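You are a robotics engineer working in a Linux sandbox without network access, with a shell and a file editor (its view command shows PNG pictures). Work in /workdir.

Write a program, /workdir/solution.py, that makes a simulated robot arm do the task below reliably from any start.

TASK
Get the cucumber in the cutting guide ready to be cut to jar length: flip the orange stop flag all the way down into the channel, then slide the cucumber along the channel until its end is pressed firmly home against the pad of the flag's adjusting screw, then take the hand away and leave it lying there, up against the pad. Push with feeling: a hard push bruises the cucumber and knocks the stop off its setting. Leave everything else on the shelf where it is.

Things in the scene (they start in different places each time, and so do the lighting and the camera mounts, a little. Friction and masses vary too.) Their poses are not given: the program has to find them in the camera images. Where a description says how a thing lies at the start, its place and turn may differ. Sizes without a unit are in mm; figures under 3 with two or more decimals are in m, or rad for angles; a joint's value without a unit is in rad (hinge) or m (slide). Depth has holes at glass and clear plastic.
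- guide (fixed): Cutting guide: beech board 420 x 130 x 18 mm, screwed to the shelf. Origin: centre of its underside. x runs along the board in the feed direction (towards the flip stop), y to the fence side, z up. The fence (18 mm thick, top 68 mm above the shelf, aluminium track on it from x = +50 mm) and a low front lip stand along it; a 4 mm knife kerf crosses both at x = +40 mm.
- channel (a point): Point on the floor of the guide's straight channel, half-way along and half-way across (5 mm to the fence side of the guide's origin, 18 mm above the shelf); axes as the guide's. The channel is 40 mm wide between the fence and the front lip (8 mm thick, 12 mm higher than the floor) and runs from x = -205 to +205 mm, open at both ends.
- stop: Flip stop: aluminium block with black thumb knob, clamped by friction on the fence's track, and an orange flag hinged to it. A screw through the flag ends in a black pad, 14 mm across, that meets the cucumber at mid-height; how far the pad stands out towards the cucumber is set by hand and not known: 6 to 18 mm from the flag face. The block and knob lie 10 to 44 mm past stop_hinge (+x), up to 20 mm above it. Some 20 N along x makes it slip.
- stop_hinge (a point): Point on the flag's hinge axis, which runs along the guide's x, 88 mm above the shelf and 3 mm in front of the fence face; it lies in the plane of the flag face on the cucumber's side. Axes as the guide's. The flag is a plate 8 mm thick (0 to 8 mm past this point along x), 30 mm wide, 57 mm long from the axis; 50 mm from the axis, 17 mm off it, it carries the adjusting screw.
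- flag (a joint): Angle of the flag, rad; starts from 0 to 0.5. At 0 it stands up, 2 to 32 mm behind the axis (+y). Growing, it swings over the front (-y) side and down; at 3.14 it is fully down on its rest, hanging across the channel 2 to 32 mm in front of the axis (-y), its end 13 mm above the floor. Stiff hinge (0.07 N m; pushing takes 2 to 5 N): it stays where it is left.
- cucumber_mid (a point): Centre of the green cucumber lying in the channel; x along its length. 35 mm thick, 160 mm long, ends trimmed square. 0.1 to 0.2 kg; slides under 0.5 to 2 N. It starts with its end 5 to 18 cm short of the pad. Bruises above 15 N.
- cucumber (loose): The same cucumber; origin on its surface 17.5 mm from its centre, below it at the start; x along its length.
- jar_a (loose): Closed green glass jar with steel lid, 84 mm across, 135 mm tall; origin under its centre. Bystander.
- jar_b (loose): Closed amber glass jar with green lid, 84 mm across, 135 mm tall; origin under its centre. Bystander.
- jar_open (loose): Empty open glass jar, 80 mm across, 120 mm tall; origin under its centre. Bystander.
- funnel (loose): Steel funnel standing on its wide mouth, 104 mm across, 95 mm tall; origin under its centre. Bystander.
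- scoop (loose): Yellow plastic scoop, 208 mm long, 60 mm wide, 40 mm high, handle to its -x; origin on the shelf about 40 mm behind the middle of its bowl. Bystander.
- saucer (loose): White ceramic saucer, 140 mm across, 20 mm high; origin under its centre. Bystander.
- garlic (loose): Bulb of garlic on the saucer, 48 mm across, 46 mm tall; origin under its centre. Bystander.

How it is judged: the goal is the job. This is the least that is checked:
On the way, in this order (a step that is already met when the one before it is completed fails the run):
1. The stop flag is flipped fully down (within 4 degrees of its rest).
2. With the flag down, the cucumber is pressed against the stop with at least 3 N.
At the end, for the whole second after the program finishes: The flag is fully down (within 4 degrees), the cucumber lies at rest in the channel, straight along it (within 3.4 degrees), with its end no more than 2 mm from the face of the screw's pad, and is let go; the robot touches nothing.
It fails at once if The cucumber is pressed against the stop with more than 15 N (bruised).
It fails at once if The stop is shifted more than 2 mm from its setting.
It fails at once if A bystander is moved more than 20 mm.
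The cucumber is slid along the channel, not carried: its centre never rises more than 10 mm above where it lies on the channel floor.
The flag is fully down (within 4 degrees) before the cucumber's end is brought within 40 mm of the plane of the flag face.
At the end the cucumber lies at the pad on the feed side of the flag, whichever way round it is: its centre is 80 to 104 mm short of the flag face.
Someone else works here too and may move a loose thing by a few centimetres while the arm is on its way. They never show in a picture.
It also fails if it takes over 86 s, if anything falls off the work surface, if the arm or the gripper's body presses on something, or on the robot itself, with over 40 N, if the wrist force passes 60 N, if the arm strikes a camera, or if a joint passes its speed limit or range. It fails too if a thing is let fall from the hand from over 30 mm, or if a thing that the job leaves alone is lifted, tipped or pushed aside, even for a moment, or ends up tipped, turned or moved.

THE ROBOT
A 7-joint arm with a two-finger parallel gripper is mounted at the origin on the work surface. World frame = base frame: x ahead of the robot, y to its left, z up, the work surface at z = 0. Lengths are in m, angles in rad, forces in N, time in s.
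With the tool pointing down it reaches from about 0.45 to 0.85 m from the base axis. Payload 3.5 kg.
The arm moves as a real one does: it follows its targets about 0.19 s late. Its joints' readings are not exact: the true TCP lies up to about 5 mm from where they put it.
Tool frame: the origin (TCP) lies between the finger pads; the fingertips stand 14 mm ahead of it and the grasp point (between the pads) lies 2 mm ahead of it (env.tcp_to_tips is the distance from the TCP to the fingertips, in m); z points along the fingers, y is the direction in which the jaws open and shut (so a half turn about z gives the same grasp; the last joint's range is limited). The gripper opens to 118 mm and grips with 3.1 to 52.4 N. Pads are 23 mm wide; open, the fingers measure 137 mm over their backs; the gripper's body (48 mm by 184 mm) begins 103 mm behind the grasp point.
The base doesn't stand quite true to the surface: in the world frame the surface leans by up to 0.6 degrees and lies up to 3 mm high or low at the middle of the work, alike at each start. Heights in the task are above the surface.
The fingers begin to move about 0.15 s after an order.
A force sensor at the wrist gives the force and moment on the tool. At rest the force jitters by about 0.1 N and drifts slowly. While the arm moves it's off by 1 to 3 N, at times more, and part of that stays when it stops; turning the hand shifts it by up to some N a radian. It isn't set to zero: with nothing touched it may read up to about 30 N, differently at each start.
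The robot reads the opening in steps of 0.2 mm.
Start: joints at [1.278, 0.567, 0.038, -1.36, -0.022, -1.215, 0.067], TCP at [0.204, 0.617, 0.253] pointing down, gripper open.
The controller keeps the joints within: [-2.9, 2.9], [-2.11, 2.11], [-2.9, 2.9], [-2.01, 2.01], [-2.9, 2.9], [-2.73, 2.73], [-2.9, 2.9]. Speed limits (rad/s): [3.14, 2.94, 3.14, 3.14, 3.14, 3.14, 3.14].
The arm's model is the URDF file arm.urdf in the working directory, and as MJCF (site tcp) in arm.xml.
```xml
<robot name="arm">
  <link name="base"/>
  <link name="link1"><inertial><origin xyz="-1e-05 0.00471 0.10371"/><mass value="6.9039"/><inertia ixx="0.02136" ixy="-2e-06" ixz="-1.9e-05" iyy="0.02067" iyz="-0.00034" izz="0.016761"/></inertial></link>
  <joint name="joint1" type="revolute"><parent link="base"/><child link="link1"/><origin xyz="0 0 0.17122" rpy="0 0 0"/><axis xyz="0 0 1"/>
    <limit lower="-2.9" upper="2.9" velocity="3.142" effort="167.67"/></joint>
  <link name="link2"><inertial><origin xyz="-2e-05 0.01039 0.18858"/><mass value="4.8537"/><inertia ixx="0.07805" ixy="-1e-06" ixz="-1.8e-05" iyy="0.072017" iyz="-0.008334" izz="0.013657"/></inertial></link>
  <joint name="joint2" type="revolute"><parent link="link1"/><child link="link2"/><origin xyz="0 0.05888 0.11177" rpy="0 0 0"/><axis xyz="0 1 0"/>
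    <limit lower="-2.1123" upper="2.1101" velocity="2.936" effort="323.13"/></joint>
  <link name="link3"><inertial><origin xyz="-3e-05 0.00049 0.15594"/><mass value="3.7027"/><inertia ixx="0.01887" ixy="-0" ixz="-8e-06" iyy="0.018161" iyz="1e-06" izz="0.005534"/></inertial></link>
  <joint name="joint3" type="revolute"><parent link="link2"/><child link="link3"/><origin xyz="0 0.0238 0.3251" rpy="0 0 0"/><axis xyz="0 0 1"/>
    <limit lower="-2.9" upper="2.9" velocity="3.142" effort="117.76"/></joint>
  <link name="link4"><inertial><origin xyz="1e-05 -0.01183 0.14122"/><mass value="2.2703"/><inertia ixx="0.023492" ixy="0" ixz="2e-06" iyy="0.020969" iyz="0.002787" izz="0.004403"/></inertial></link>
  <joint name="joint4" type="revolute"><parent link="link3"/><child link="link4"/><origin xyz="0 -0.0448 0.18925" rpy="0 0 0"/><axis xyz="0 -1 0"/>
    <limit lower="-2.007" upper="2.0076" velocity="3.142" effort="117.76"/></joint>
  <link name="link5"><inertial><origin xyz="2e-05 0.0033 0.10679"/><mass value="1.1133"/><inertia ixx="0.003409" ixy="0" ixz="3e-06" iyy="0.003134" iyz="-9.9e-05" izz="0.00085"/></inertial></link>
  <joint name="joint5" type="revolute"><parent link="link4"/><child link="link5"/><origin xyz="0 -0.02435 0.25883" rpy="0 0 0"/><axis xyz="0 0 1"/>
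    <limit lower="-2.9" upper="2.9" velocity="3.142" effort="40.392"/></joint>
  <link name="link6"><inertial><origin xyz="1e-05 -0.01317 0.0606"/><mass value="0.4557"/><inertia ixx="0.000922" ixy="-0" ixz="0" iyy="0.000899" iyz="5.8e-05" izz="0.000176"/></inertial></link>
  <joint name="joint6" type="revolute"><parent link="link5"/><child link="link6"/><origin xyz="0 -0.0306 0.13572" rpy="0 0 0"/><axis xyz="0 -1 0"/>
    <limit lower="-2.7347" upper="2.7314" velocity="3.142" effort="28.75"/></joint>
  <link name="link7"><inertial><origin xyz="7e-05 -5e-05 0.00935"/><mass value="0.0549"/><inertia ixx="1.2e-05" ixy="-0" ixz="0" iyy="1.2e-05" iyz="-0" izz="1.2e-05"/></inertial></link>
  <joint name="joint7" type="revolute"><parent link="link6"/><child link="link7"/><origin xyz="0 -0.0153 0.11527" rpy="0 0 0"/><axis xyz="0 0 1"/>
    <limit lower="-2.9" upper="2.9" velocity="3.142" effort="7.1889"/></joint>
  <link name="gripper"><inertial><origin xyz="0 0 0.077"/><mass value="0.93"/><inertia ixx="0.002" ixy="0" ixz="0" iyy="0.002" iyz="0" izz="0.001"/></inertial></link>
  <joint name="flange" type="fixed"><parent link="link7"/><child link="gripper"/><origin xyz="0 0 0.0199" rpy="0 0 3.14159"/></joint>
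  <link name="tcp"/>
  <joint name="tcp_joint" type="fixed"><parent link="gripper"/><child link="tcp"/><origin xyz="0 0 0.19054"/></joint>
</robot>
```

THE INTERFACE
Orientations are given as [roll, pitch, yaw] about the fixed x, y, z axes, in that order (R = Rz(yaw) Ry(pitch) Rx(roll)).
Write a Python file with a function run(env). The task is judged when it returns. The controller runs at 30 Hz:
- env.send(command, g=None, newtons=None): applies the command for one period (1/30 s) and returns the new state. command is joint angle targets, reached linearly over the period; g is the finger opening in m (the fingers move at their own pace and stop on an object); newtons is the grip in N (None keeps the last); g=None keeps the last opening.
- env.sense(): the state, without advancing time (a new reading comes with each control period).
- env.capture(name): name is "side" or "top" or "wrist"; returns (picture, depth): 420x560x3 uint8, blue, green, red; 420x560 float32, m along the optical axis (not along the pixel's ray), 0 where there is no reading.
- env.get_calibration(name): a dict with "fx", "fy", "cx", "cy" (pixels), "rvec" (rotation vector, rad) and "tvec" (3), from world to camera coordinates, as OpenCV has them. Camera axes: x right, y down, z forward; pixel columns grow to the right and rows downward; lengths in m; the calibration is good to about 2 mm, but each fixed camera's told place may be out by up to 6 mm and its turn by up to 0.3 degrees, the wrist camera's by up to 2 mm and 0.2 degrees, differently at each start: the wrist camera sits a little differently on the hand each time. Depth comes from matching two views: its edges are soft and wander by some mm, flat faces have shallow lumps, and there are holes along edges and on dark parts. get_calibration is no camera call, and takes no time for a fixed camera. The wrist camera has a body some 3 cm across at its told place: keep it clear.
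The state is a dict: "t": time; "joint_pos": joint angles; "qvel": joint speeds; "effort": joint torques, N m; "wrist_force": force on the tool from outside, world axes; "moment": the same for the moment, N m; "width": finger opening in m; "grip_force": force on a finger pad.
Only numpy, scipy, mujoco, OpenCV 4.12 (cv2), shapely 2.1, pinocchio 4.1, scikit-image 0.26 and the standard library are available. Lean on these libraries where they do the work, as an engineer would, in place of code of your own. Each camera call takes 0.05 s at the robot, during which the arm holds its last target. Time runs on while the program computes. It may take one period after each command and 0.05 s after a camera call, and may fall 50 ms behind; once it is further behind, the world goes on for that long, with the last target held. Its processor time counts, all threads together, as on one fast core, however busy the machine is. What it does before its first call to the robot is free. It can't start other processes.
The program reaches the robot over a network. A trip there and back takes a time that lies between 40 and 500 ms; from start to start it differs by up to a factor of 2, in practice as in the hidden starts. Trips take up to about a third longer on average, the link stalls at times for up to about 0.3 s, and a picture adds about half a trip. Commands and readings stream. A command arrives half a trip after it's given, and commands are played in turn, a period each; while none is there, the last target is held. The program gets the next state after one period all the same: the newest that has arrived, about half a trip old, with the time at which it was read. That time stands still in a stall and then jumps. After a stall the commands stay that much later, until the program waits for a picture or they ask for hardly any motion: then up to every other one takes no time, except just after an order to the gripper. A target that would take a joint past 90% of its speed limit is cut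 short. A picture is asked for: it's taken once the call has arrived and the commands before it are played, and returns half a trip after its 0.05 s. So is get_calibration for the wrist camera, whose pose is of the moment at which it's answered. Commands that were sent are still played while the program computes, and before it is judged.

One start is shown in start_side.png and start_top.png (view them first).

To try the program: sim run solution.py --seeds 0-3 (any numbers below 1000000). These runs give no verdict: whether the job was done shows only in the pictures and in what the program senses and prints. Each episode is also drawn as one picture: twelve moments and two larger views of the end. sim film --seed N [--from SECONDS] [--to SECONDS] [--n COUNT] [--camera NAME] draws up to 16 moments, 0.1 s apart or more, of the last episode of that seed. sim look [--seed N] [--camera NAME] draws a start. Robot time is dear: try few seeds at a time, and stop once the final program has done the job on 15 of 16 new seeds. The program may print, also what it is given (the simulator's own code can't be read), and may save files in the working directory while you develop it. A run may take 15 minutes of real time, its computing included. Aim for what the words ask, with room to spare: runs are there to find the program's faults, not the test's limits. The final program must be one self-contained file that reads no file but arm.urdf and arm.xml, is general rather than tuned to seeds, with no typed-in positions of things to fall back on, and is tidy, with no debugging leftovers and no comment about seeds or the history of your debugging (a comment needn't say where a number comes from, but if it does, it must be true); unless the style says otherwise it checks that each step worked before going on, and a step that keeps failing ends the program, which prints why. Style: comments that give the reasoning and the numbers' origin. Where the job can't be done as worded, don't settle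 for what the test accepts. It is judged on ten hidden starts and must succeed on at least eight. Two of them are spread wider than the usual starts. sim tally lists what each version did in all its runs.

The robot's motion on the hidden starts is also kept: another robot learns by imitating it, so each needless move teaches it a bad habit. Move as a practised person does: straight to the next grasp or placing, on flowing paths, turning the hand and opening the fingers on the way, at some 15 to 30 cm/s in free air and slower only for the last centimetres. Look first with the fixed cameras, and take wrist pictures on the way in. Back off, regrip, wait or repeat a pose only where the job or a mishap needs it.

View /workdir/start_side.png

View /workdir/start_top.png

```bash
cd /workdir; ls -la; cat arm.xml; sim --help; nproc; which python python3
```

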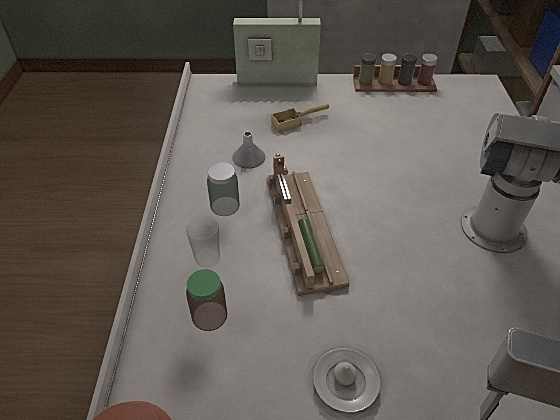

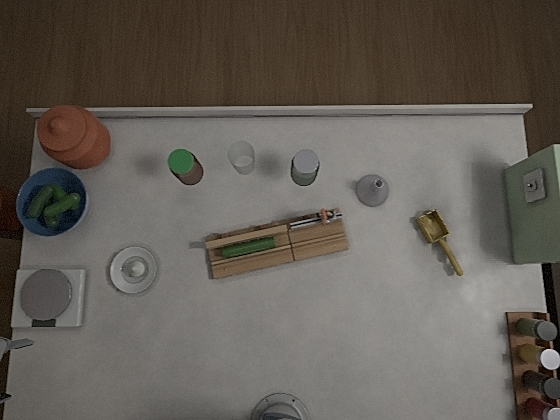

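```text
total 672
drwxr-xr-x  3 agent agent   4096 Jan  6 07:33 .
drwxr-xr-x 23 root  root    4096 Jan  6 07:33 ..
-rw-r--r--  1 agent agent   3471 Jan  1  1970 arm.urdf
-rw-r--r--  1 agent agent   2404 Jan  1  1970 arm.xml
drwxr-xr-x  2 agent agent   4096 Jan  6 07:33 pics
-rw-r--r--  1 agent agent 337900 Jan  1  1970 start_side.png
-rw-r--r--  1 agent agent 325535 Jan  1  1970 start_top.png
<mujoco model="arm">
  <compiler angle="radian" eulerseq="XYZ"/>
  <worldbody>
    <body name="link1" pos="0 0 0.17122" euler="0 0 0">
      <joint name="joint1" axis="0 0 1" range="-2.9 2.9" armature="4.45"/>
      <inertial pos="-1e-05 0.00471 0.10371" mass="6.9039" fullinertia="0.02136 0.02067 0.016761 -2e-06 -1.9e-05 -0.00034"/>
      <body name="link2" pos="0 0.05888 0.11177" euler="0 0 0">
        <joint name="joint2" axis="0 1 0" range="-2.1123 2.1101" armature="11.7"/>
        <inertial pos="-2e-05 0.01039 0.18858" mass="4.8537" fullinertia="0.07805 0.072017 0.013657 -1e-06 -1.8e-05 -0.008334"/>
        <body name="link3" pos="0 0.0238 0.3251" euler="0 0 0">
          <joint name="joint3" axis="0 0 1" range="-2.9 2.9" armature="2.44"/>
          <inertial pos="-3e-05 0.00049 0.15594" mass="3.7027" fullinertia="0.01887 0.018161 0.005534 -0 -8e-06 1e-06"/>
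          <body name="link4" pos="0 -0.0448 0.18925" euler="0 0 0">
            <joint name="joint4" axis="0 -1 0" range="-2.007 2.0076" armature="1.5"/>
            <inertial pos="1e-05 -0.01183 0.14122" mass="2.2703" fullinertia="0.023492 0.020969 0.004403 0 2e-06 0.002787"/>
            <body name="link5" pos="0 -0.02435 0.25883" euler="0 0 0">
              <joint name="joint5" axis="0 0 1" range="-2.9 2.9" armature="0.248"/>
              <inertial pos="2e-05 0.0033 0.10679" mass="1.1133" fullinertia="0.003409 0.003134 0.00085 0 3e-06 -9.9e-05"/>
              <body name="link6" pos="0 -0.0306 0.13572" euler="0 0 0">
                <joint name="joint6" axis="0 -1 0" range="-2.7347 2.7314" armature="0.151"/>
                <inertial pos="1e-05 -0.01317 0.0606" mass="0.4557" fullinertia="0.000922 0.000899 0.000176 -0 0 5.8e-05"/>
                <body name="link7" pos="0 -0.0153 0.11527" euler="0 0 0">
                  <joint name="joint7" axis="0 0 1" range="-2.9 2.9" armature="0.0186"/>
                  <inertial pos="7e-05 -5e-05 0.00935" mass="0.0549" fullinertia="1.2e-05 1.2e-05 1.2e-05 -0 0 -0"/>
                  <body name="gripper" pos="0 0 0.0199" euler="0 0 3.14159">
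                    <inertial pos="0 0 0.077" mass="0.93" diaginertia="0.002 0.002 0.001"/>
                    <site name="tcp" pos="0 0 0.19054"/>
                  </body>
                </body>
              </body>
            </body>
          </body>
        </body>
      </body>
    </body>
  </worldbody>
</mujoco>usage: sim [-h] {run,look,film,tally} ...

positional arguments:
  {run,look,film,tally}

options:
  -h, --help            show this help message and exit
4
/bin/python
/bin/python3
```

```bash
cd /workdir; for c in run look film tally; do sim $c --help; done; ls pics; python -c "
import cv2
for n in ['side','top']:
    im=cv2.imread(f'start_{n}.png')
    c=im[130:310,220:400] if n=='side' else im[160:340,190:370]
    cv2.imwrite(f'/tmp/z_{n}.png',cv2.resize(c,None,fx=5,fy=5,interpolation=cv2.INTER_CUBIC))
"
```

View /tmp/z_side.png

View /tmp/z_top.png

```text
usage: sim run [-h] [--seeds SEEDS] [--film] program

positional arguments:
  program

options:
  -h, --help     show this help message and exit
  --seeds SEEDS
  --film
usage: sim look [-h] [--seed SEED] [--camera CAMERA]

options:
  -h, --help       show this help message and exit
  --seed SEED
  --camera CAMERA
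usage: sim film [-h] [--seed SEED] [--from START] [--to STOP] [--n N]
                [--camera CAMERA]

options:
  -h, --help       show this help message and exit
  --seed SEED
  --from START
  --to STOP
  --n N
  --camera CAMERA
usage: sim tally [-h] [program]

positional arguments:
  program

options:
  -h, --help  show this help message and exit
```

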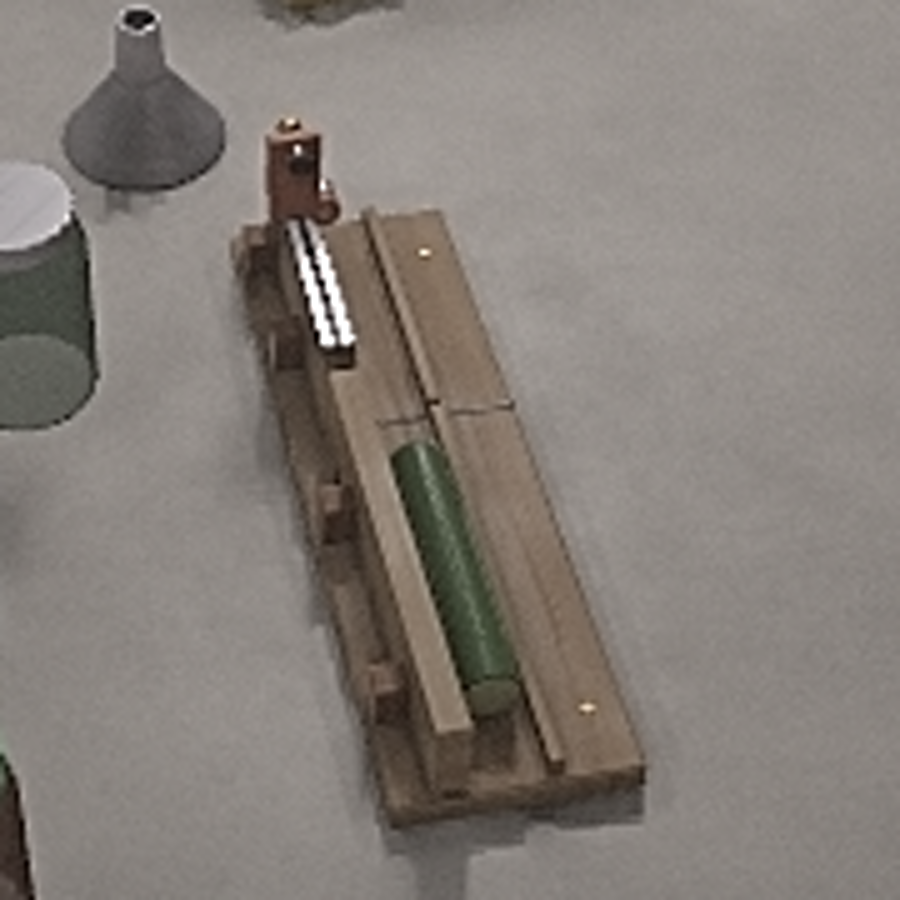

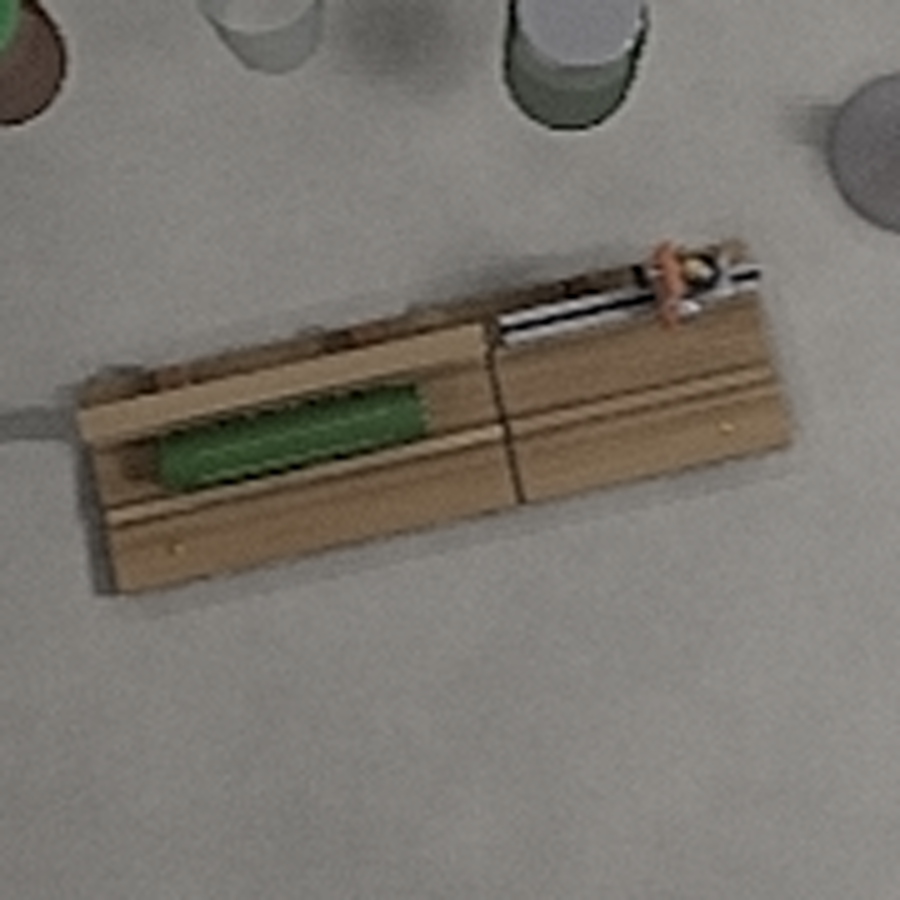

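```bash
cd /workdir; mkdir -p data; cat > cap.py <<'E'
import numpy as np, pickle, time, os
def run(env):
    d={}
    s=env.sense(); print(s, env.tcp_to_tips, [a for a in dir(env) if not a.startswith('_')])
    for n in ['top','side','wrist']:
        d[n]=(*env.capture(n),env.get_calibration(n)); print(n, env.sense()['t'], d[n][2])
    d['s']=s
    k=len(os.listdir('data'))
    pickle.dump(d,open(f'data/cap_{s["wrist_force"][0]:.4f}.pkl','wb'))
E
sim run cap.py --seeds 0-7; ls -lat data pics
```

```text
seed 0: ran (2.13 s)
  peaks (forces smoothed over 0.04 s; joint_speed as a share of its limit): {'wrist_N': 0.02, 'joint_speed': 0.0}
  printed:
    {'t': 0.0, 'joint_pos': array([ 1.27778263,  0.56743341,  0.0386488 , -1.36060161, -0.0220143 ,
           -1.21535443,  0.06703915]), 'qvel': array([-0.0006846 , -0.00016623, -0.000503  , -0.00021037,  0.0006858 ,
            0.00109236, -0.00050267]), 'effort': array([-1.26430433e-01, -3.94070557e+01, -1.73032854e+00,  1.52502794e+01,
           -5.76501130e-01,  3.90109732e-03,  2.17005375e-02]), 'wrist_force': array([  4.31300529,   8.32586283, -13.94813326]), 'moment': array([ 0.20290064, -0.25863447, -0.09284932]), 'grip_force': 0.0, 'width': 0.117872} 0.014 ['PlanningError', 'capture', 'get_calibration', 'send', 'sense', 'tcp_to_tips']
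    top 0.1667 {'fx': 397.6285706930818, 'fy': 397.6285706930818, 'cx': 279.9700500845655, 'cy': 208.5632538354912, 'rvec': array([ 2.1153567 , -2.13191896,  0.18922354]), 'tvec': array([-0.00998555,  0.62090631,  1.11044815])}
    side 0.4 {'fx': 490.7659237369189, 'fy': 490.7659237369189, 'cx': 275.58141450505775, 'cy': 204.55222575299703, 'rvec': array([ 0.11835919, -2.88800438,  1.19614531]), 'tvec': array([0.6123849 , 0.10473369, 1.32421019])}
    wrist 0.7667 {'fx': 461.22626688892717, 'fy': 461.22626688892717, 'cx': 274.76112027136566, 'cy': 208.8665457078503, 'rvec': array([-2.86243989,  0.460519  ,  0.05755938]), 'tvec': array([0.00083965, 0.59942926, 0.58478329])}
seed 1: ran (1.89 s)
  peaks (forces smoothed over 0.04 s; joint_speed as a share of its limit): {'wrist_N': 0.02, 'joint_speed': 0.0}
  printed:
    {'t': 0.0, 'joint_pos': array([ 1.27780781,  0.56745649,  0.03861369, -1.36062668, -0.02200719,
           -1.21528783,  0.06698938]), 'qvel': array([-5.92118131e-04,  6.86381322e-05,  7.03594782e-04,  3.36736797e-04,
            7.65190291e-04,  6.12315273e-04, -3.21487605e-04]), 'effort': array([-1.23263324e-01, -3.93834894e+01, -1.71899936e+00,  1.52783324e+01,
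           -5.55508570e-01,  1.29522074e-02,  2.13315526e-02]), 'wrist_force': array([ 1.24987841, -7.91143036, -3.59601712]), 'moment': array([-0.08666737,  0.02307428, -0.09130524]), 'grip_force': 0.0, 'width': 0.117872} 0.014 ['PlanningError', 'capture', 'get_calibration', 'send', 'sense', 'tcp_to_tips']
    top 0.125 {'fx': 397.6285706930818, 'fy': 397.6285706930818, 'cx': 279.9700500845655, 'cy': 208.5632538354912, 'rvec': array([ 2.09455071, -2.1389277 ,  0.19205814]), 'tvec': array([0.0130716 , 0.61676967, 1.12929559])}
    side 0.2833 {'fx': 490.7659237369189, 'fy': 490.7659237369189, 'cx': 275.58141450505775, 'cy': 204.55222575299703, 'rvec': array([ 0.05081115, -2.87971459,  1.18200238]), 'tvec': array([0.61337638, 0.06958869, 1.34657008])}
    wrist 0.55 {'fx': 461.22626688892717, 'fy': 461.22626688892717, 'cx': 274.76112027136566, 'cy': 208.8665457078503, 'rvec': array([-2.8624394 ,  0.46051846,  0.05755928]), 'tvec': array([0.00083992, 0.59942884, 0.58478397])}
seed 2: ran (2.18 s)
  peaks (forces smoothed over 0.04 s; joint_speed as a share of its limit): {'wrist_N': 0.02, 'joint_speed': 0.0}
  printed:
    {'t': 0.0, 'joint_pos': array([ 1.2778417 ,  0.56745735,  0.03862988, -1.36060396, -0.02203459,
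           -1.21526762,  0.06700616]), 'qvel': array([ 0.00034206,  0.00032097,  0.00039977, -0.00067143,  0.00068712,
            0.00028962, -0.00051698]), 'effort': array([-1.26855578e-01, -3.94051206e+01, -1.75422106e+00,  1.52500224e+01,
           -5.70044891e-01,  5.50050853e-03, -3.79014140e-03]), 'wrist_force': array([ -0.32214802,  -3.03600695, -11.96302956]), 'moment': array([ 0.10038896,  0.16757445, -0.04606203]), 'grip_force': 0.0, 'width': 0.117872} 0.014 ['PlanningError', 'capture', 'get_calibration', 'send', 'sense', 'tcp_to_tips']
    top 0.2417 {'fx': 397.6285706930818, 'fy': 397.6285706930818, 'cx': 279.9700500845655, 'cy': 208.5632538354912, 'rvec': array([ 2.14973527, -2.11490481,  0.21948645]), 'tvec': array([-0.02332162,  0.62366651,  1.13522584])}
    side 0.4583 {'fx': 490.7659237369189, 'fy': 490.7659237369189, 'cx': 275.58141450505775, 'cy': 204.55222575299703, 'rvec': array([ 0.12060261, -2.87833646,  1.17965196]), 'tvec': array([0.62976841, 0.10549734, 1.35430486])}
    wrist 0.8 {'fx': 461.22626688892717, 'fy': 461.22626688892717, 'cx': 274.76112027136566, 'cy': 208.8665457078503, 'rvec': array([-2.86243986,  0.46051855,  0.0575595 ]), 'tvec': array([0.00084205, 0.59942832, 0.58478368])}
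seed 3: ran (1.92 s)
  peaks (forces smoothed over 0.04 s; joint_speed as a share of its limit): {'wrist_N': 0.02, 'joint_speed': 0.0}
  printed:
    {'t': 0.0, 'joint_pos': array([ 1.27781728,  0.56745282,  0.03860473, -1.36060682, -0.0219733 ,
           -1.21530109,  0.0670141 ]), 'qvel': array([ 1.19459130e-05,  4.45785263e-04, -1.04036703e-04, -5.24184305e-04,
            3.80721432e-04, -2.52533966e-04, -5.99453684e-04]), 'effort': array([-1.02929642e-01, -3.93950570e+01, -1.74191735e+00,  1.52285004e+01,
           -5.70657572e-01,  1.91789801e-02,  2.62499401e-02]), 'wrist_force': array([ 3.92199202, -0.02508525,  0.34806964]), 'moment': array([ 0.00071951, -0.05340609, -0.03154834]), 'grip_force': 0.0, 'width': 0.117872} 0.014 ['PlanningError', 'capture', 'get_calibration', 'send', 'sense', 'tcp_to_tips']
    top 0.1417 {'fx': 397.6285706930818, 'fy': 397.6285706930818, 'cx': 279.9700500845655, 'cy': 208.5632538354912, 'rvec': array([ 2.15640026, -2.10937056,  0.15006419]), 'tvec': array([-0.0015907 ,  0.60226071,  1.15243129])}
    side 0.325 {'fx': 490.7659237369189, 'fy': 490.7659237369189, 'cx': 275.58141450505775, 'cy': 204.55222575299703, 'rvec': array([ 0.10617067, -2.86561407,  1.23179429]), 'tvec': array([0.59855814, 0.11778083, 1.33805474])}
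    wrist 0.575 {'fx': 461.22626688892717, 'fy': 461.22626688892717, 'cx': 274.76112027136566, 'cy': 208.8665457078503, 'rvec': array([-2.86243965,  0.460519  ,  0.05755926]), 'tvec': array([0.00084037, 0.59942893, 0.58478369])}
seed 4: ran (1.97 s)
  peaks (forces smoothed over 0.04 s; joint_speed as a share of its limit): {'wrist_N': 0.02, 'joint_speed': 0.0}
  printed:
    {'t': 0.0, 'joint_pos': array([ 1.27781374,  0.56745755,  0.03862277, -1.36058663, -0.02200194,
           -1.21530281,  0.06695946]), 'qvel': array([-2.35024784e-04, -1.85151784e-04, -2.69572190e-04, -6.12213019e-05,
            6.23276085e-04,  5.58266242e-06, -6.01093429e-04]), 'effort': array([-1.18398402e-01, -3.94241929e+01, -1.75052924e+00,  1.52543441e+01,
           -5.81378174e-01,  3.65250622e-02, -9.49907449e-03]), 'wrist_force': array([-9.7503905 , -0.80702897, -2.95421769]), 'moment': array([ 0.0130675 ,  0.30358881, -0.10174875]), 'grip_force': 0.0, 'width': 0.117872} 0.014 ['PlanningError', 'capture', 'get_calibration', 'send', 'sense', 'tcp_to_tips']
    top 0.15 {'fx': 397.6285706930818, 'fy': 397.6285706930818, 'cx': 279.9700500845655, 'cy': 208.5632538354912, 'rvec': array([ 2.12098583, -2.10036895,  0.1805402 ]), 'tvec': array([-0.00153653,  0.62004022,  1.13170647])}
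    side 0.3417 {'fx': 490.7659237369189, 'fy': 490.7659237369189, 'cx': 275.58141450505775, 'cy': 204.55222575299703, 'rvec': array([ 0.03978935, -2.90854299,  1.17926291]), 'tvec': array([0.59249778, 0.08904825, 1.35390116])}
    wrist 0.6167 {'fx': 461.22626688892717, 'fy': 461.22626688892717, 'cx': 274.76112027136566, 'cy': 208.8665457078503, 'rvec': array([-2.86243923,  0.46051901,  0.05755949]), 'tvec': array([0.00083979, 0.59942893, 0.58478421])}
seed 5: ran (2.22 s)
  peaks (forces smoothed over 0.04 s; joint_speed as a share of its limit): {'wrist_N': 0.02, 'joint_speed': 0.0}
  printed:
    {'t': 0.0, 'joint_pos': array([ 1.27781917,  0.56743085,  0.03861622, -1.36064522, -0.02199716,
           -1.21533445,  0.06695183]), 'qvel': array([-0.00036237, -0.00046491,  0.00021308, -0.00022023,  0.00065949,
           -0.00066537, -0.00096777]), 'effort': array([-1.08568958e-01, -3.94299168e+01, -1.72893036e+00,  1.52176529e+01,
           -5.85630768e-01, -3.52143733e-04,  3.13175880e-02]), 'wrist_force': array([ 1.92031559, -9.79836848, -1.91042609]), 'moment': array([-0.58208171, -0.19112482,  0.40451989]), 'grip_force': 0.0, 'width': 0.117872} 0.014 ['PlanningError', 'capture', 'get_calibration', 'send', 'sense', 'tcp_to_tips']
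    top 0.1167 {'fx': 397.6285706930818, 'fy': 397.6285706930818, 'cx': 279.9700500845655, 'cy': 208.5632538354912, 'rvec': array([ 2.11660467, -2.14898127,  0.20228485]), 'tvec': array([-0.00214717,  0.61106233,  1.1263286 ])}
    side 0.525 {'fx': 490.7659237369189, 'fy': 490.7659237369189, 'cx': 275.58141450505775, 'cy': 204.55222575299703, 'rvec': array([ 0.06150025, -2.86506888,  1.19564098]), 'tvec': array([0.60957959, 0.09342785, 1.34170225])}
    wrist 0.8583 {'fx': 461.22626688892717, 'fy': 461.22626688892717, 'cx': 274.76112027136566, 'cy': 208.8665457078503, 'rvec': array([-2.86243966,  0.46051877,  0.05755935]), 'tvec': array([0.00084176, 0.59942824, 0.58478344])}
seed 6: ran (2.04 s)
  peaks (forces smoothed over 0.04 s; joint_speed as a share of its limit): {'wrist_N': 0.02, 'joint_speed': 0.0}
  printed:
    {'t': 0.0, 'joint_pos': array([ 1.27778036,  0.56742671,  0.03861531, -1.36061762, -0.02204296,
           -1.21527197,  0.0669954 ]), 'qvel': array([-1.04810064e-05, -2.34660796e-04, -1.81046521e-04, -1.44423375e-05,
            5.09440704e-04, -3.30557854e-05, -5.41201738e-04]), 'effort': array([-9.84130365e-02, -3.93847106e+01, -1.72932281e+00,  1.52545070e+01,
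           -5.96044115e-01,  1.75802796e-02,  4.87802179e-03]), 'wrist_force': array([-4.36106298, 11.06813334,  1.23508273]), 'moment': array([0.29465559, 0.1060415 , 0.09063642]), 'grip_force': 0.0, 'width': 0.117872} 0.014 ['PlanningError', 'capture', 'get_calibration', 'send', 'sense', 'tcp_to_tips']
    top 0.1583 {'fx': 397.6285706930818, 'fy': 397.6285706930818, 'cx': 279.9700500845655, 'cy': 208.5632538354912, 'rvec': array([ 2.14545854, -2.11922979,  0.17273864]), 'tvec': array([-0.02407563,  0.62435615,  1.13136725])}
    side 0.3833 {'fx': 490.7659237369189, 'fy': 490.7659237369189, 'cx': 275.58141450505775, 'cy': 204.55222575299703, 'rvec': array([ 0.09512853, -2.88909982,  1.21422352]), 'tvec': array([0.59666788, 0.12085106, 1.34039914])}
    wrist 0.6917 {'fx': 461.22626688892717, 'fy': 461.22626688892717, 'cx': 274.76112027136566, 'cy': 208.8665457078503, 'rvec': array([-2.86243985,  0.46051865,  0.05755923]), 'tvec': array([0.00083997, 0.59942915, 0.5847839 ])}
seed 7: ran (1.87 s)
  peaks (forces smoothed over 0.04 s; joint_speed as a share of its limit): {'wrist_N': 0.02, 'joint_speed': 0.0}
  printed:
    {'t': 0.0, 'joint_pos': array([ 1.27778959,  0.56745841,  0.03860995, -1.36065489, -0.02200174,
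           -1.21532629,  0.06699407]), 'qvel': array([-2.35442307e-05,  1.51203735e-04,  5.39760550e-04, -5.72822186e-04,
            6.13770380e-04,  3.79686035e-04, -8.37922299e-04]), 'effort': array([-7.80747246e-02, -3.94214616e+01, -1.76851720e+00,  1.52763151e+01,
           -5.83110901e-01, -2.14350764e-02,  2.34326106e-02]), 'wrist_force': array([ 2.32385939, -7.77547149,  0.86530275]), 'moment': array([-0.17015717, -0.04670982,  0.01571807]), 'grip_force': 0.0, 'width': 0.117872} 0.014 ['PlanningError', 'capture', 'get_calibration', 'send', 'sense', 'tcp_to_tips']
    top 0.1167 {'fx': 397.6285706930818, 'fy': 397.6285706930818, 'cx': 279.9700500845655, 'cy': 208.5632538354912, 'rvec': array([ 2.13787268, -2.0797396 ,  0.1840424 ]), 'tvec': array([-0.00723322,  0.61554053,  1.11157498])}
    side 0.2917 {'fx': 490.7659237369189, 'fy': 490.7659237369189, 'cx': 275.58141450505775, 'cy': 204.55222575299703, 'rvec': array([ 0.05247513, -2.8868405 ,  1.15006928]), 'tvec': array([0.60226473, 0.05816882, 1.33656245])}
    wrist 0.5333 {'fx': 461.22626688892717, 'fy': 461.22626688892717, 'cx': 274.76112027136566, 'cy': 208.8665457078503, 'rvec': array([-2.86243995,  0.46051827,  0.05755953]), 'tvec': array([0.00083998, 0.59942948, 0.58478489])}
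8 run
data:
total 38632
-rw-r--r-- 1 agent agent 4940680 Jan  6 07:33 cap_2.3239.pkl
drwxr-xr-x 2 agent agent    4096 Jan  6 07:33 .
-rw-r--r-- 1 agent agent 4940680 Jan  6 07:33 cap_-9.7504.pkl
-rw-r--r-- 1 agent agent 4940680 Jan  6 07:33 cap_-4.3611.pkl
-rw-r--r-- 1 agent agent 4940680 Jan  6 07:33 cap_1.9203.pkl
-rw-r--r-- 1 agent agent 4940680 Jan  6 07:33 cap_3.9220.pkl
-rw-r--r-- 1 agent agent 4940680 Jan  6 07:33 cap_4.3130.pkl
-rw-r--r-- 1 agent agent 4940680 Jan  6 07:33 cap_1.2499.pkl
-rw-r--r-- 1 agent agent 4940680 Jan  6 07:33 cap_-0.3221.pkl
drwxr-xr-x 4 agent agent    4096 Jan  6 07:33 ..

pics:
total 8
drwxr-xr-x 4 agent agent 4096 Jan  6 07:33 ..
drwxr-xr-x 2 agent agent 4096 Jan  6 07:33 .
```

```bash
cd /workdir; cd data; i=0; for f in $(ls -tr); do :; done; mv cap_4.3130.pkl c0.pkl; mv cap_1.2499.pkl c1.pkl; mv cap_-0.3221.pkl c2.pkl; mv cap_3.9220.pkl c3.pkl; mv cap_-9.7504.pkl c4.pkl; mv cap_1.9203.pkl c5.pkl; mv cap_-4.3611.pkl c6.pkl; mv cap_2.3239.pkl c7.pkl; cd ..; ls . *; python -c "
import cv2,pickle,numpy as np
D=[pickle.load(open(f'data/c{i}.pkl','rb')) for i in range(8)]
ims=[d['top'][0] for d in D]+[D[0]['wrist'][0]]
cv2.imwrite('/tmp/a.png',np.vstack([np.hstack(ims[i*3:i*3+3]) for i in range(3)]))
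ims=[d['side'][0] for d in D]+[cv2.applyColorMap(np.clip((D[0]['top'][1]-1.0)*800,0,255).astype('u1'),cv2.COLORMAP_TURBO)]
cv2.imwrite('/tmp/b.png',np.vstack([np.hstack(ims[i*3:i*3+3]) for i in range(3)]))
import mujoco
m=mujoco.MjModel.from_xml_path('arm.xml');dd=mujoco.MjData(m);dd.qpos[:]=D[0]['s']['joint_pos'];mujoco.mj_kinematics(m,dd)
Rt=dd.site_xmat[0].reshape(3,3);p=dd.site_xpos[0];print(p,Rt)
for n in ['top','side','wrist']:
  c=D[0][n][2];R=cv2.Rodrigues(c['rvec'])[0];C=-R.T@c['tvec'];print(n,C,R[2])
print(Rt.T@(C-p),Rt.T@R.T)
"
```

View /tmp/a.png

View /tmp/b.png

```text
arm.urdf
arm.xml
cap.py
start_side.png
start_top.png

.:
arm.urdf
arm.xml
cap.py
data
pics
start_side.png
start_top.png

data:
c0.pkl
c1.pkl
c2.pkl
c3.pkl
c4.pkl
c5.pkl
c6.pkl
c7.pkl

pics:
[0.20420417 0.61680397 0.25176572] [[ 3.14341154e-01  9.49309964e-01 -4.81435682e-04]
 [ 9.49309076e-01 -3.14341519e-01 -1.29872291e-03]
 [-1.38422582e-03 -4.87892042e-05 -9.99999041e-01]]
top [ 0.40895919 -0.01955353  1.20461175] [ 0.1814987   0.00404883 -0.98338285]
side [0.56260906 0.90636454 1.00074543] [ 0.04134222 -0.70551016 -0.70749292]
wrist [0.22637466 0.68703574 0.42192896] [-0.07663991 -0.23012552 -0.97013843]
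[ 0.07340521 -0.0010384  -0.17026497] [[ 6.57604652e-04 -9.70473111e-01 -2.41208432e-01]
 [ 9.99999636e-01  7.69497541e-04 -3.69689647e-04]
 [ 5.44383157e-04 -2.41208101e-01  9.70473264e-01]]
```

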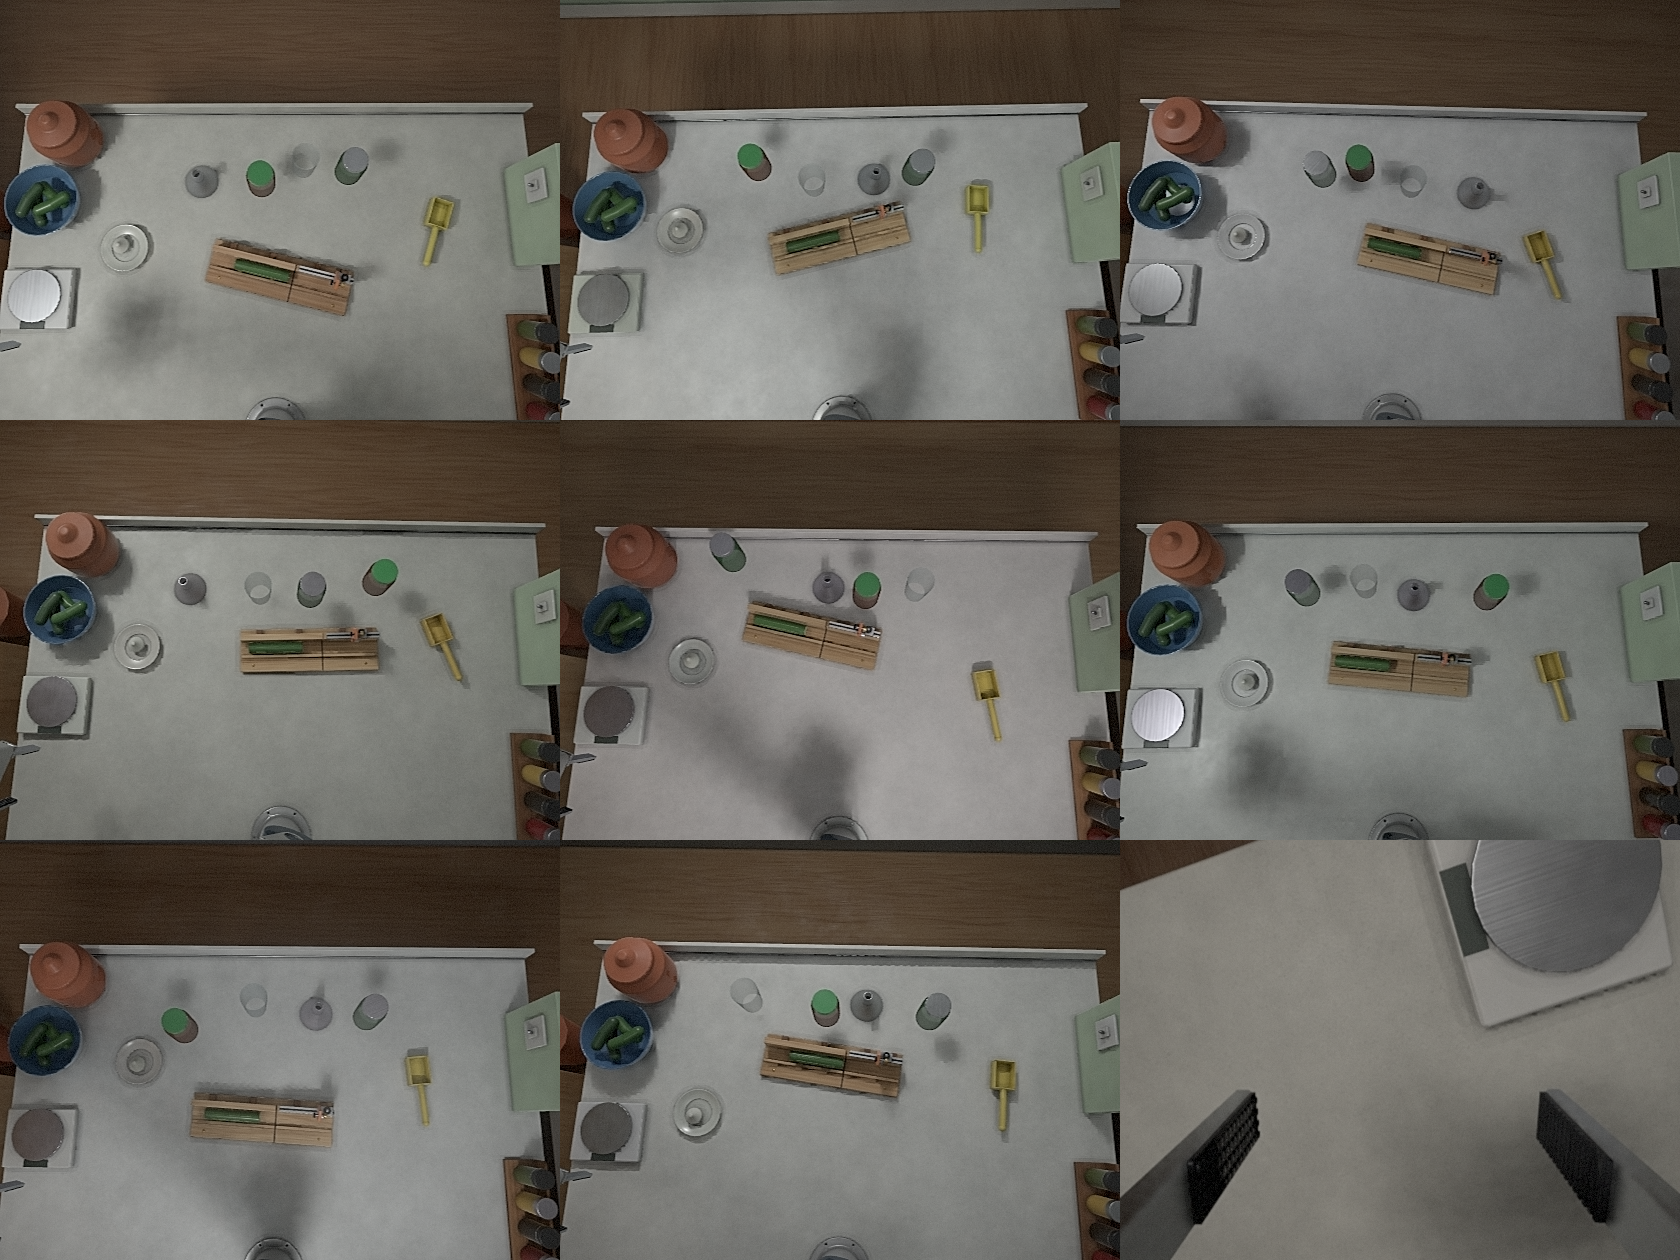

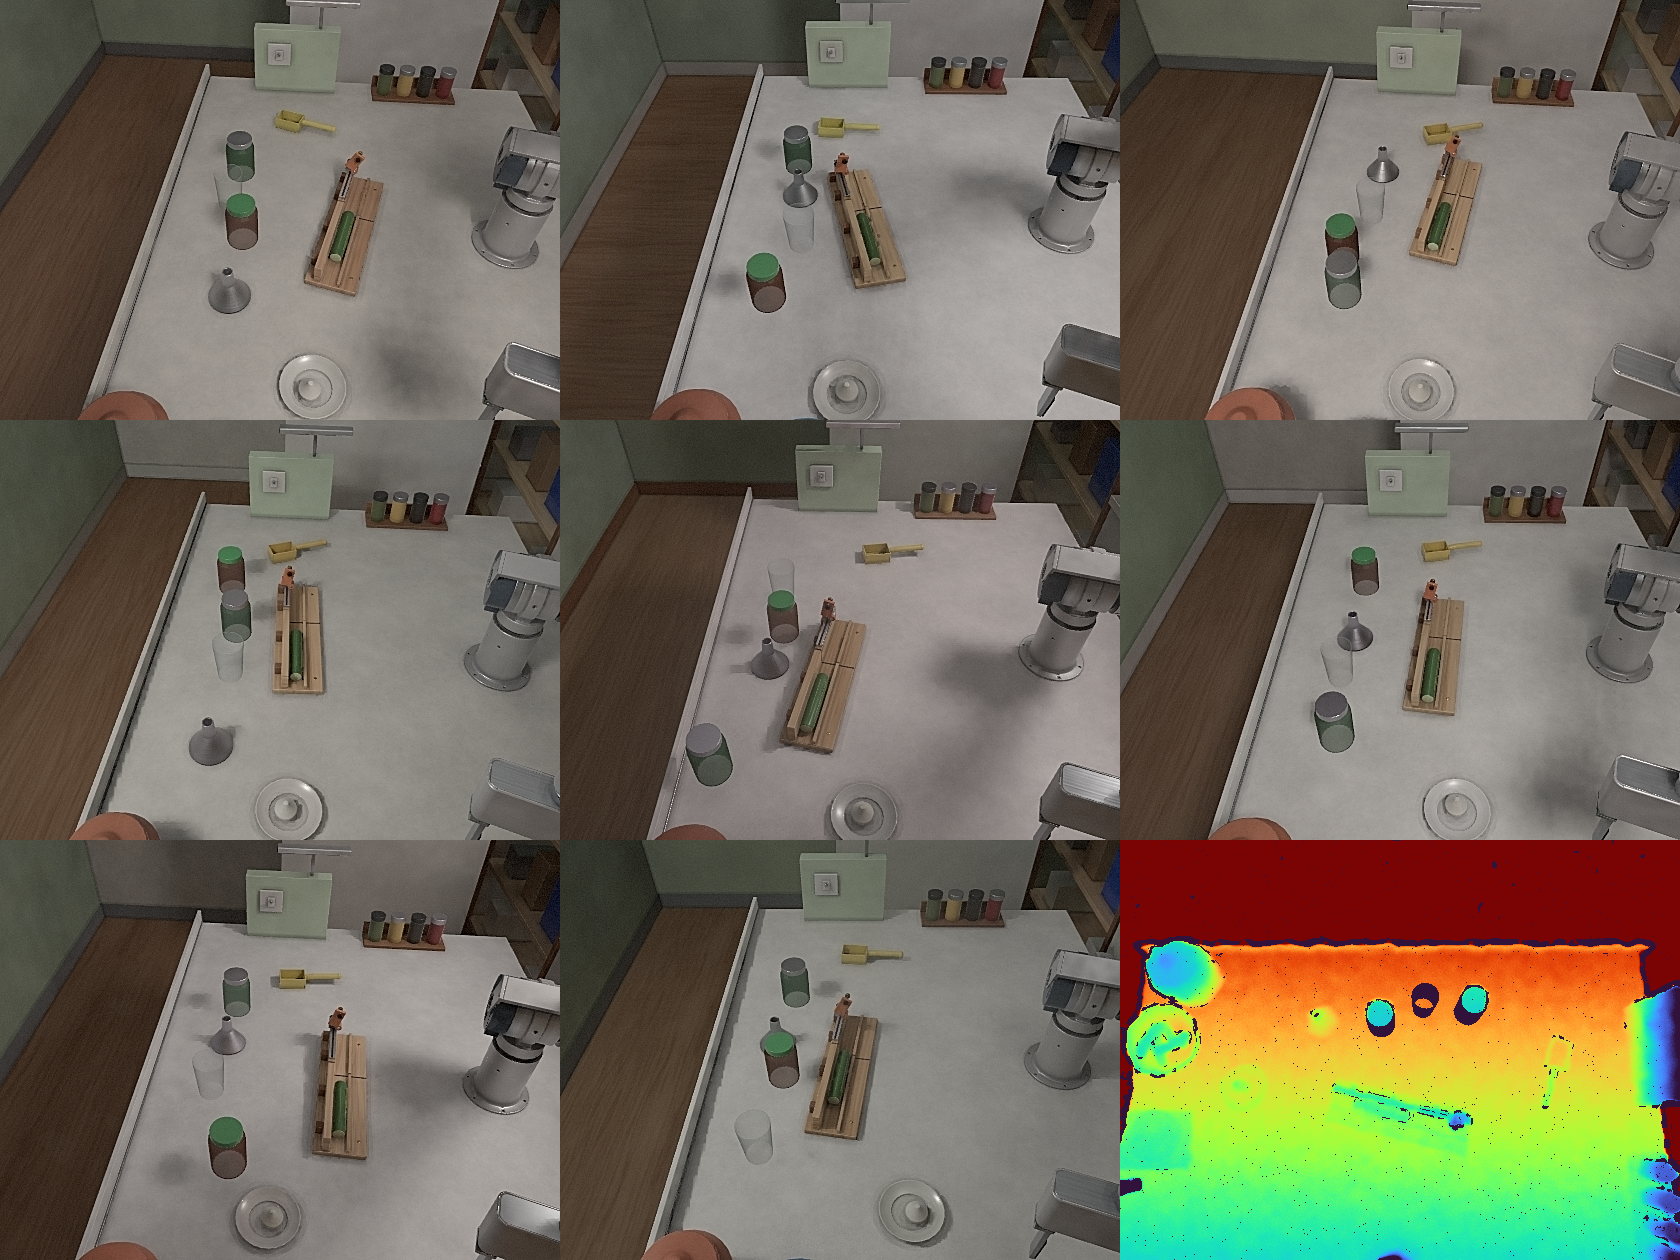

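```bash
cd /workdir; cat > an1.py <<'E'
import cv2,pickle,numpy as np
def cloud(im,dep,c):
    R=cv2.Rodrigues(c['rvec'])[0];v,u=np.indices(dep.shape)
    P=np.dstack([(u-c['cx'])/c['fx']*dep,(v-c['cy'])/c['fy']*dep,dep])
    return (P-c['tvec'])@R
out=[]
for i in range(8):
    d=pickle.load(open(f'data/c{i}.pkl','rb'));im,dep,c=d['top'];P=cloud(im,dep,c)
    hsv=cv2.cvtColor(im,cv2.COLOR_BGR2HSV)
    m=(hsv[...,1]>70)&(hsv[...,0]<22)&(dep>0)&(P[...,2]>0.005)&(P[...,2]<0.08)&(abs(P[...,1])<0.45)&(P[...,0]>0.2)
    n,l,st,_=cv2.connectedComponentsWithStats(cv2.morphologyEx(m.astype('u1'),cv2.MORPH_CLOSE,np.ones((5,5))))
    k=1+st[1:,4].argmax();mm=m&(l==k)
    r=cv2.minAreaRect((P[mm][:,:2]*1000).astype('f4'));print(i,np.round(r[0]),np.round(r[1]),round(r[2],1),np.median(hsv[mm],0),np.percentile(P[mm][:,2],[10,50,90]).round(4))
    t=(hsv[...,1]<30)&(abs(P[...,2])<0.02)&(dep>0)&(abs(P[...,1])<0.45)&(P[...,0]>0.2)
    A=np.c_[P[t][:,:2]-[.55,0],np.ones(t.sum())];co=np.linalg.lstsq(A,P[t][:,2],rcond=None)[0];print('  plane',co.round(4),np.std(A@co-P[t][:,2]))
    x,y,w,h=st[k,:4];cx,cy=x+w//2,y+h//2
    out.append(np.hstack([cv2.resize(a[cy-45:cy+45,cx-90:cx+90],None,fx=4,fy=4,interpolation=cv2.INTER_NEAREST) for a in [im,cv2.applyColorMap((np.clip(P[...,2]*1600,0,255)*(dep>0)).astype('u1'),cv2.COLORMAP_TURBO)]]))
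cv2.imwrite('/tmp/a.png',np.vstack(out[:4]))
E
python an1.py; sim look --seed 8; ls pics
```

View /tmp/a.png

```text
0 [427. -12.] [417. 131.] 75.9 [ 14.  94. 125.] [0.0269 0.033  0.0514]
  plane [-0.0014  0.0073  0.0137] 0.0028727452025262674
1 [537.   5.] [129. 412.] 12.7 [ 18.  86. 125.] [0.0186 0.0245 0.0609]
  plane [-0.0012  0.0121  0.0039] 0.0036023411654601415
2 [ 479. -107.] [418. 129.] 78.4 [ 17.  86. 117.] [0.0257 0.0315 0.0641]
  plane [0.0018 0.0069 0.0126] 0.003075060833731101
3 [542. -79.] [132. 420.] 2.9 [ 17.  90. 117.] [0.0138 0.0196 0.0526]
  plane [-0.0001  0.0048  0.0007] 0.0038669981689792663
4 [612.  96.] [416. 130.] 77.6 [ 16.  96. 125.] [0.0089 0.015  0.0514]
  plane [-0.0005  0.0086 -0.0055] 0.004331177407234345
5 [498.  -7.] [415. 126.] 83.6 [ 18.  86. 107.] [0.0107 0.0162 0.0436]
  plane [ 0.0005  0.0076 -0.0034] 0.004220889355088642
6 [417.  37.] [414. 128.] 86.6 [ 16.  78. 122.] [0.0102 0.0156 0.0424]
  plane [ 0.0007  0.0037 -0.0042] 0.004350508965137804
7 [572.  35.] [418. 132.] 82.2 [16. 96. 94.] [0.0193 0.0251 0.0591]
  plane [0.0019 0.007  0.0053] 0.0035629386978496495
picture: /workdir/pics/look_1.png
look_1.png
```

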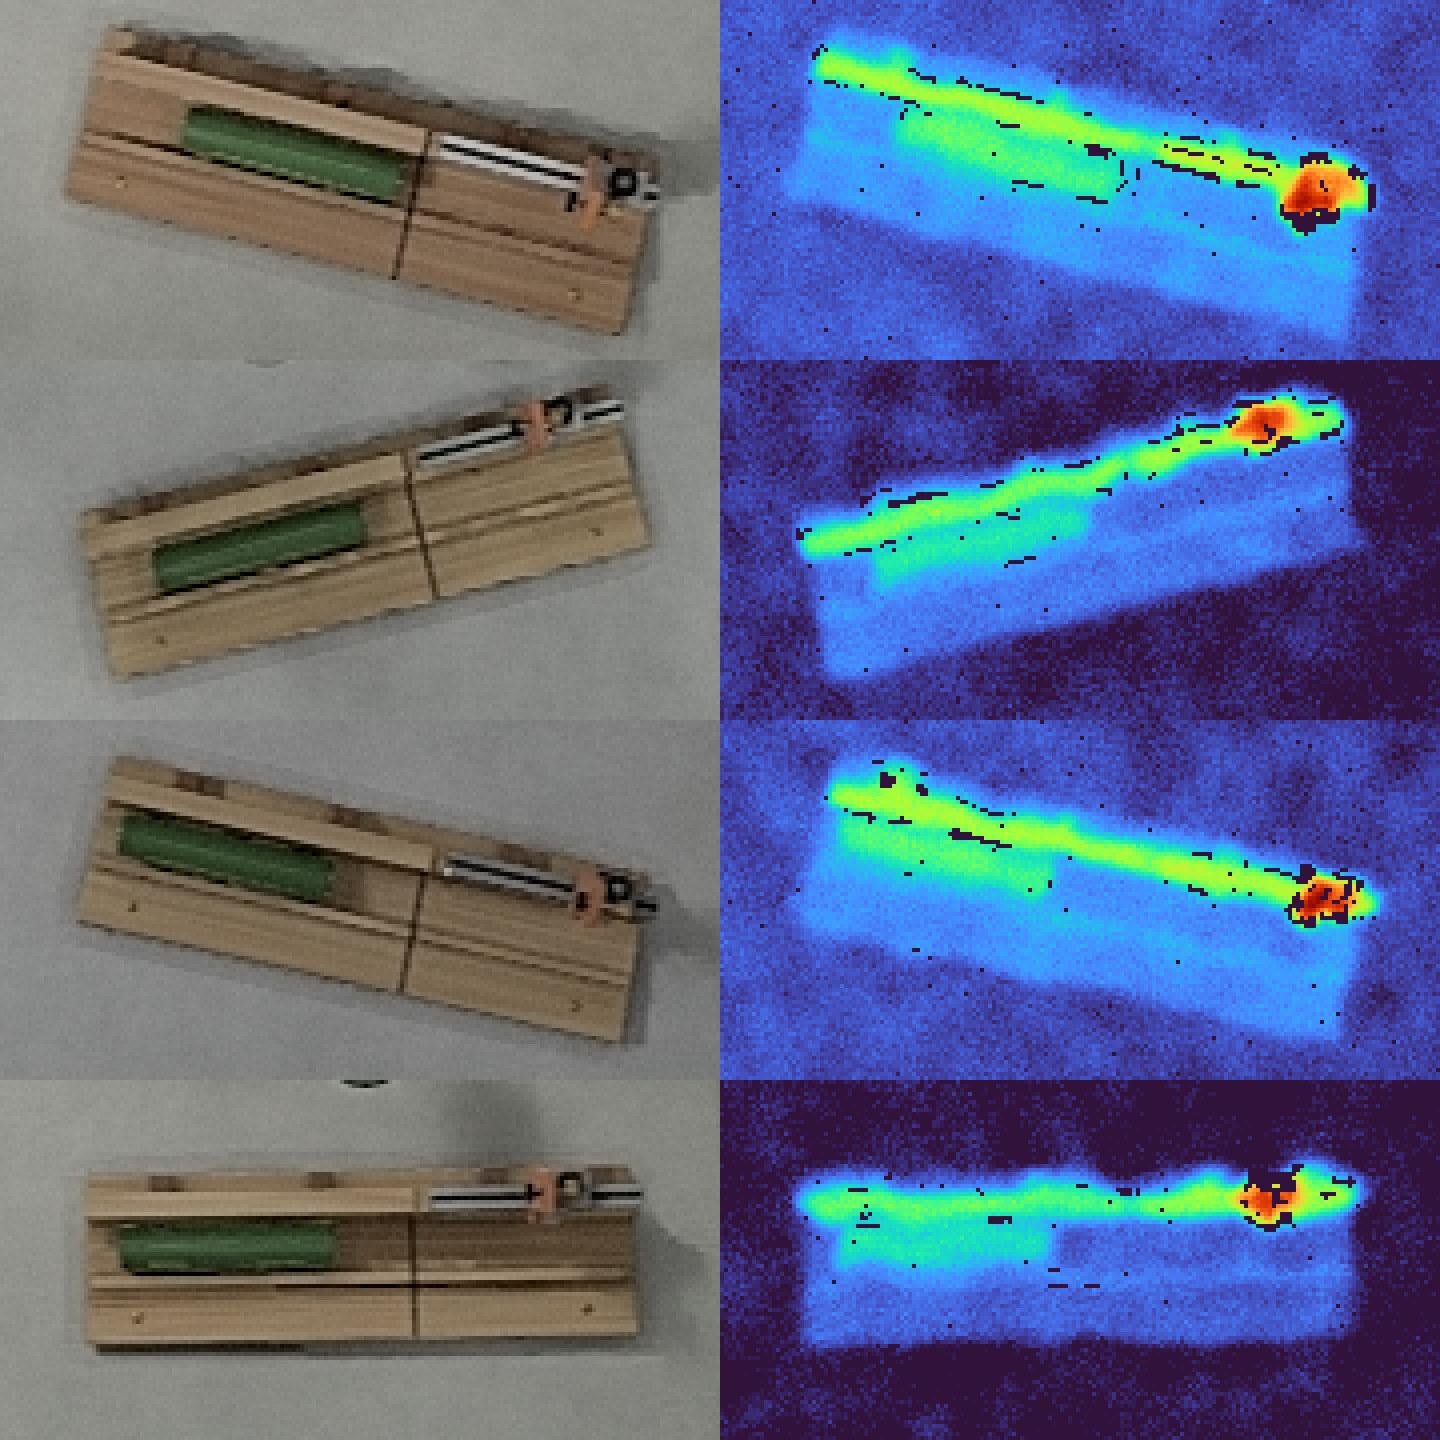

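```bash
cd /workdir; for s in $(seq 9 44); do sim look --seed $s --camera top; done >/dev/null; ls pics | wc -l; python -c "
import cv2;print(cv2.imread('pics/look_2.png').shape)"
cat > reach.py <<'E'
import mujoco,numpy as np
from scipy.optimize import minimize
m=mujoco.MjModel.from_xml_path('arm.xml');d=mujoco.MjData(m)
def fk(q):
    d.qpos[:]=q;mujoco.mj_kinematics(m,d);return d.site_xpos[0].copy(),d.site_xmat[0].reshape(3,3).copy()
for z in [0.045,0.1,0.2]:
  for q3 in [-1.5,-1,-.5,0,.5,1,1.5]:
    def con(q):
        p,R=fk(q);return [p[1],p[2]-z,R[0,2],R[1,2],q[2]-q3,q[6]]
    r=minimize(lambda q:fk(q)[0][0],[-q3/2,.6,q3,-1.9,0,-.7,0],constraints={'type':'eq','fun':con},bounds=[(-2.9,2.9),(-2,2),(-2.9,2.9),(-1.97,0),(-2.9,2.9),(-2.7,2.7),(-3,3)])
    print(z,q3,round(r.fun,3),r.x.round(2),d.xpos[4].round(2))
E
python reach.py
```

```text
37
(420, 560, 3)
0.045 -1.5 0.41 [ 0.71  1.45 -1.5  -1.97  1.48 -1.46  0.  ] [0.33 0.39 0.39]
0.045 -1 0.419 [ 0.66  0.98 -1.   -1.97  1.11 -0.89  0.  ] [0.28 0.3  0.6 ]
0.045 -0.5 0.454 [ 0.41  0.71 -0.5  -1.97  0.58 -0.61  0.  ] [0.27 0.17 0.69]
0.045 0 0.506 [ 0.06  0.61  0.   -1.97 -0.   -0.56  0.  ] [0.29 0.06 0.7 ]
0.045 0.5 0.554 [-0.3   0.62  0.5  -1.97 -0.47 -0.66  0.  ] [ 0.32 -0.05  0.69]
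0.045 1 0.59 [-0.63  0.76  1.   -1.97 -0.83 -0.9   0.  ] [ 0.34 -0.18  0.63]
0.045 1.5 0.61 [-0.84  1.08  1.5  -1.97 -1.13 -1.33  0.  ] [ 0.38 -0.3   0.49]
0.1 -1.5 0.396 [ 0.74  1.29 -1.5  -1.97  1.33 -1.4   0.  ] [0.3  0.38 0.47]
0.1 -1 0.41 [ 0.7   0.83 -1.   -1.97  0.92 -0.89  0.  ] [0.23 0.27 0.66]
0.1 -0.5 0.446 [ 0.43  0.59 -0.5  -1.97  0.43 -0.69  0.  ] [0.22 0.15 0.72]
0.1 0 0.493 [ 0.07  0.5   0.   -1.97  0.   -0.67  0.  ] [0.24 0.05 0.73]
0.1 0.5 0.538 [-0.3   0.51  0.5  -1.97 -0.35 -0.75  0.  ] [ 0.27 -0.04  0.72]
0.1 1 0.575 [-0.64  0.63  1.   -1.97 -0.67 -0.92  0.  ] [ 0.3  -0.15  0.68]
0.1 1.5 0.597 [-0.86  0.92  1.5  -1.97 -0.98 -1.28  0.  ] [ 0.34 -0.28  0.56]
0.2 -1.5 0.354 [ 0.87  0.96 -1.5  -1.97  1.02 -1.29  0.  ] [0.19 0.35 0.61]
0.2 -1 0.376 [ 0.82  0.53 -1.   -1.97  0.55 -0.94  0.  ] [0.11 0.2  0.75]
0.2 -0.5 0.411 [ 0.48  0.35 -0.5  -1.97  0.21 -0.88  0.  ] [0.12 0.11 0.77]
0.2 0 0.452 [ 0.07  0.29  0.   -1.97  0.   -0.88  0.  ] [0.14 0.05 0.78]
0.2 0.5 0.494 [-0.33  0.3   0.5  -1.97 -0.18 -0.92  0.  ] [ 0.18 -0.01  0.77]
0.2 1 0.53 [-0.68  0.37  1.   -1.97 -0.38 -1.    0.  ] [ 0.21 -0.1   0.75]
0.2 1.5 0.556 [-0.94  0.61  1.5  -1.97 -0.65 -1.21  0.  ] [ 0.26 -0.22  0.68]
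```

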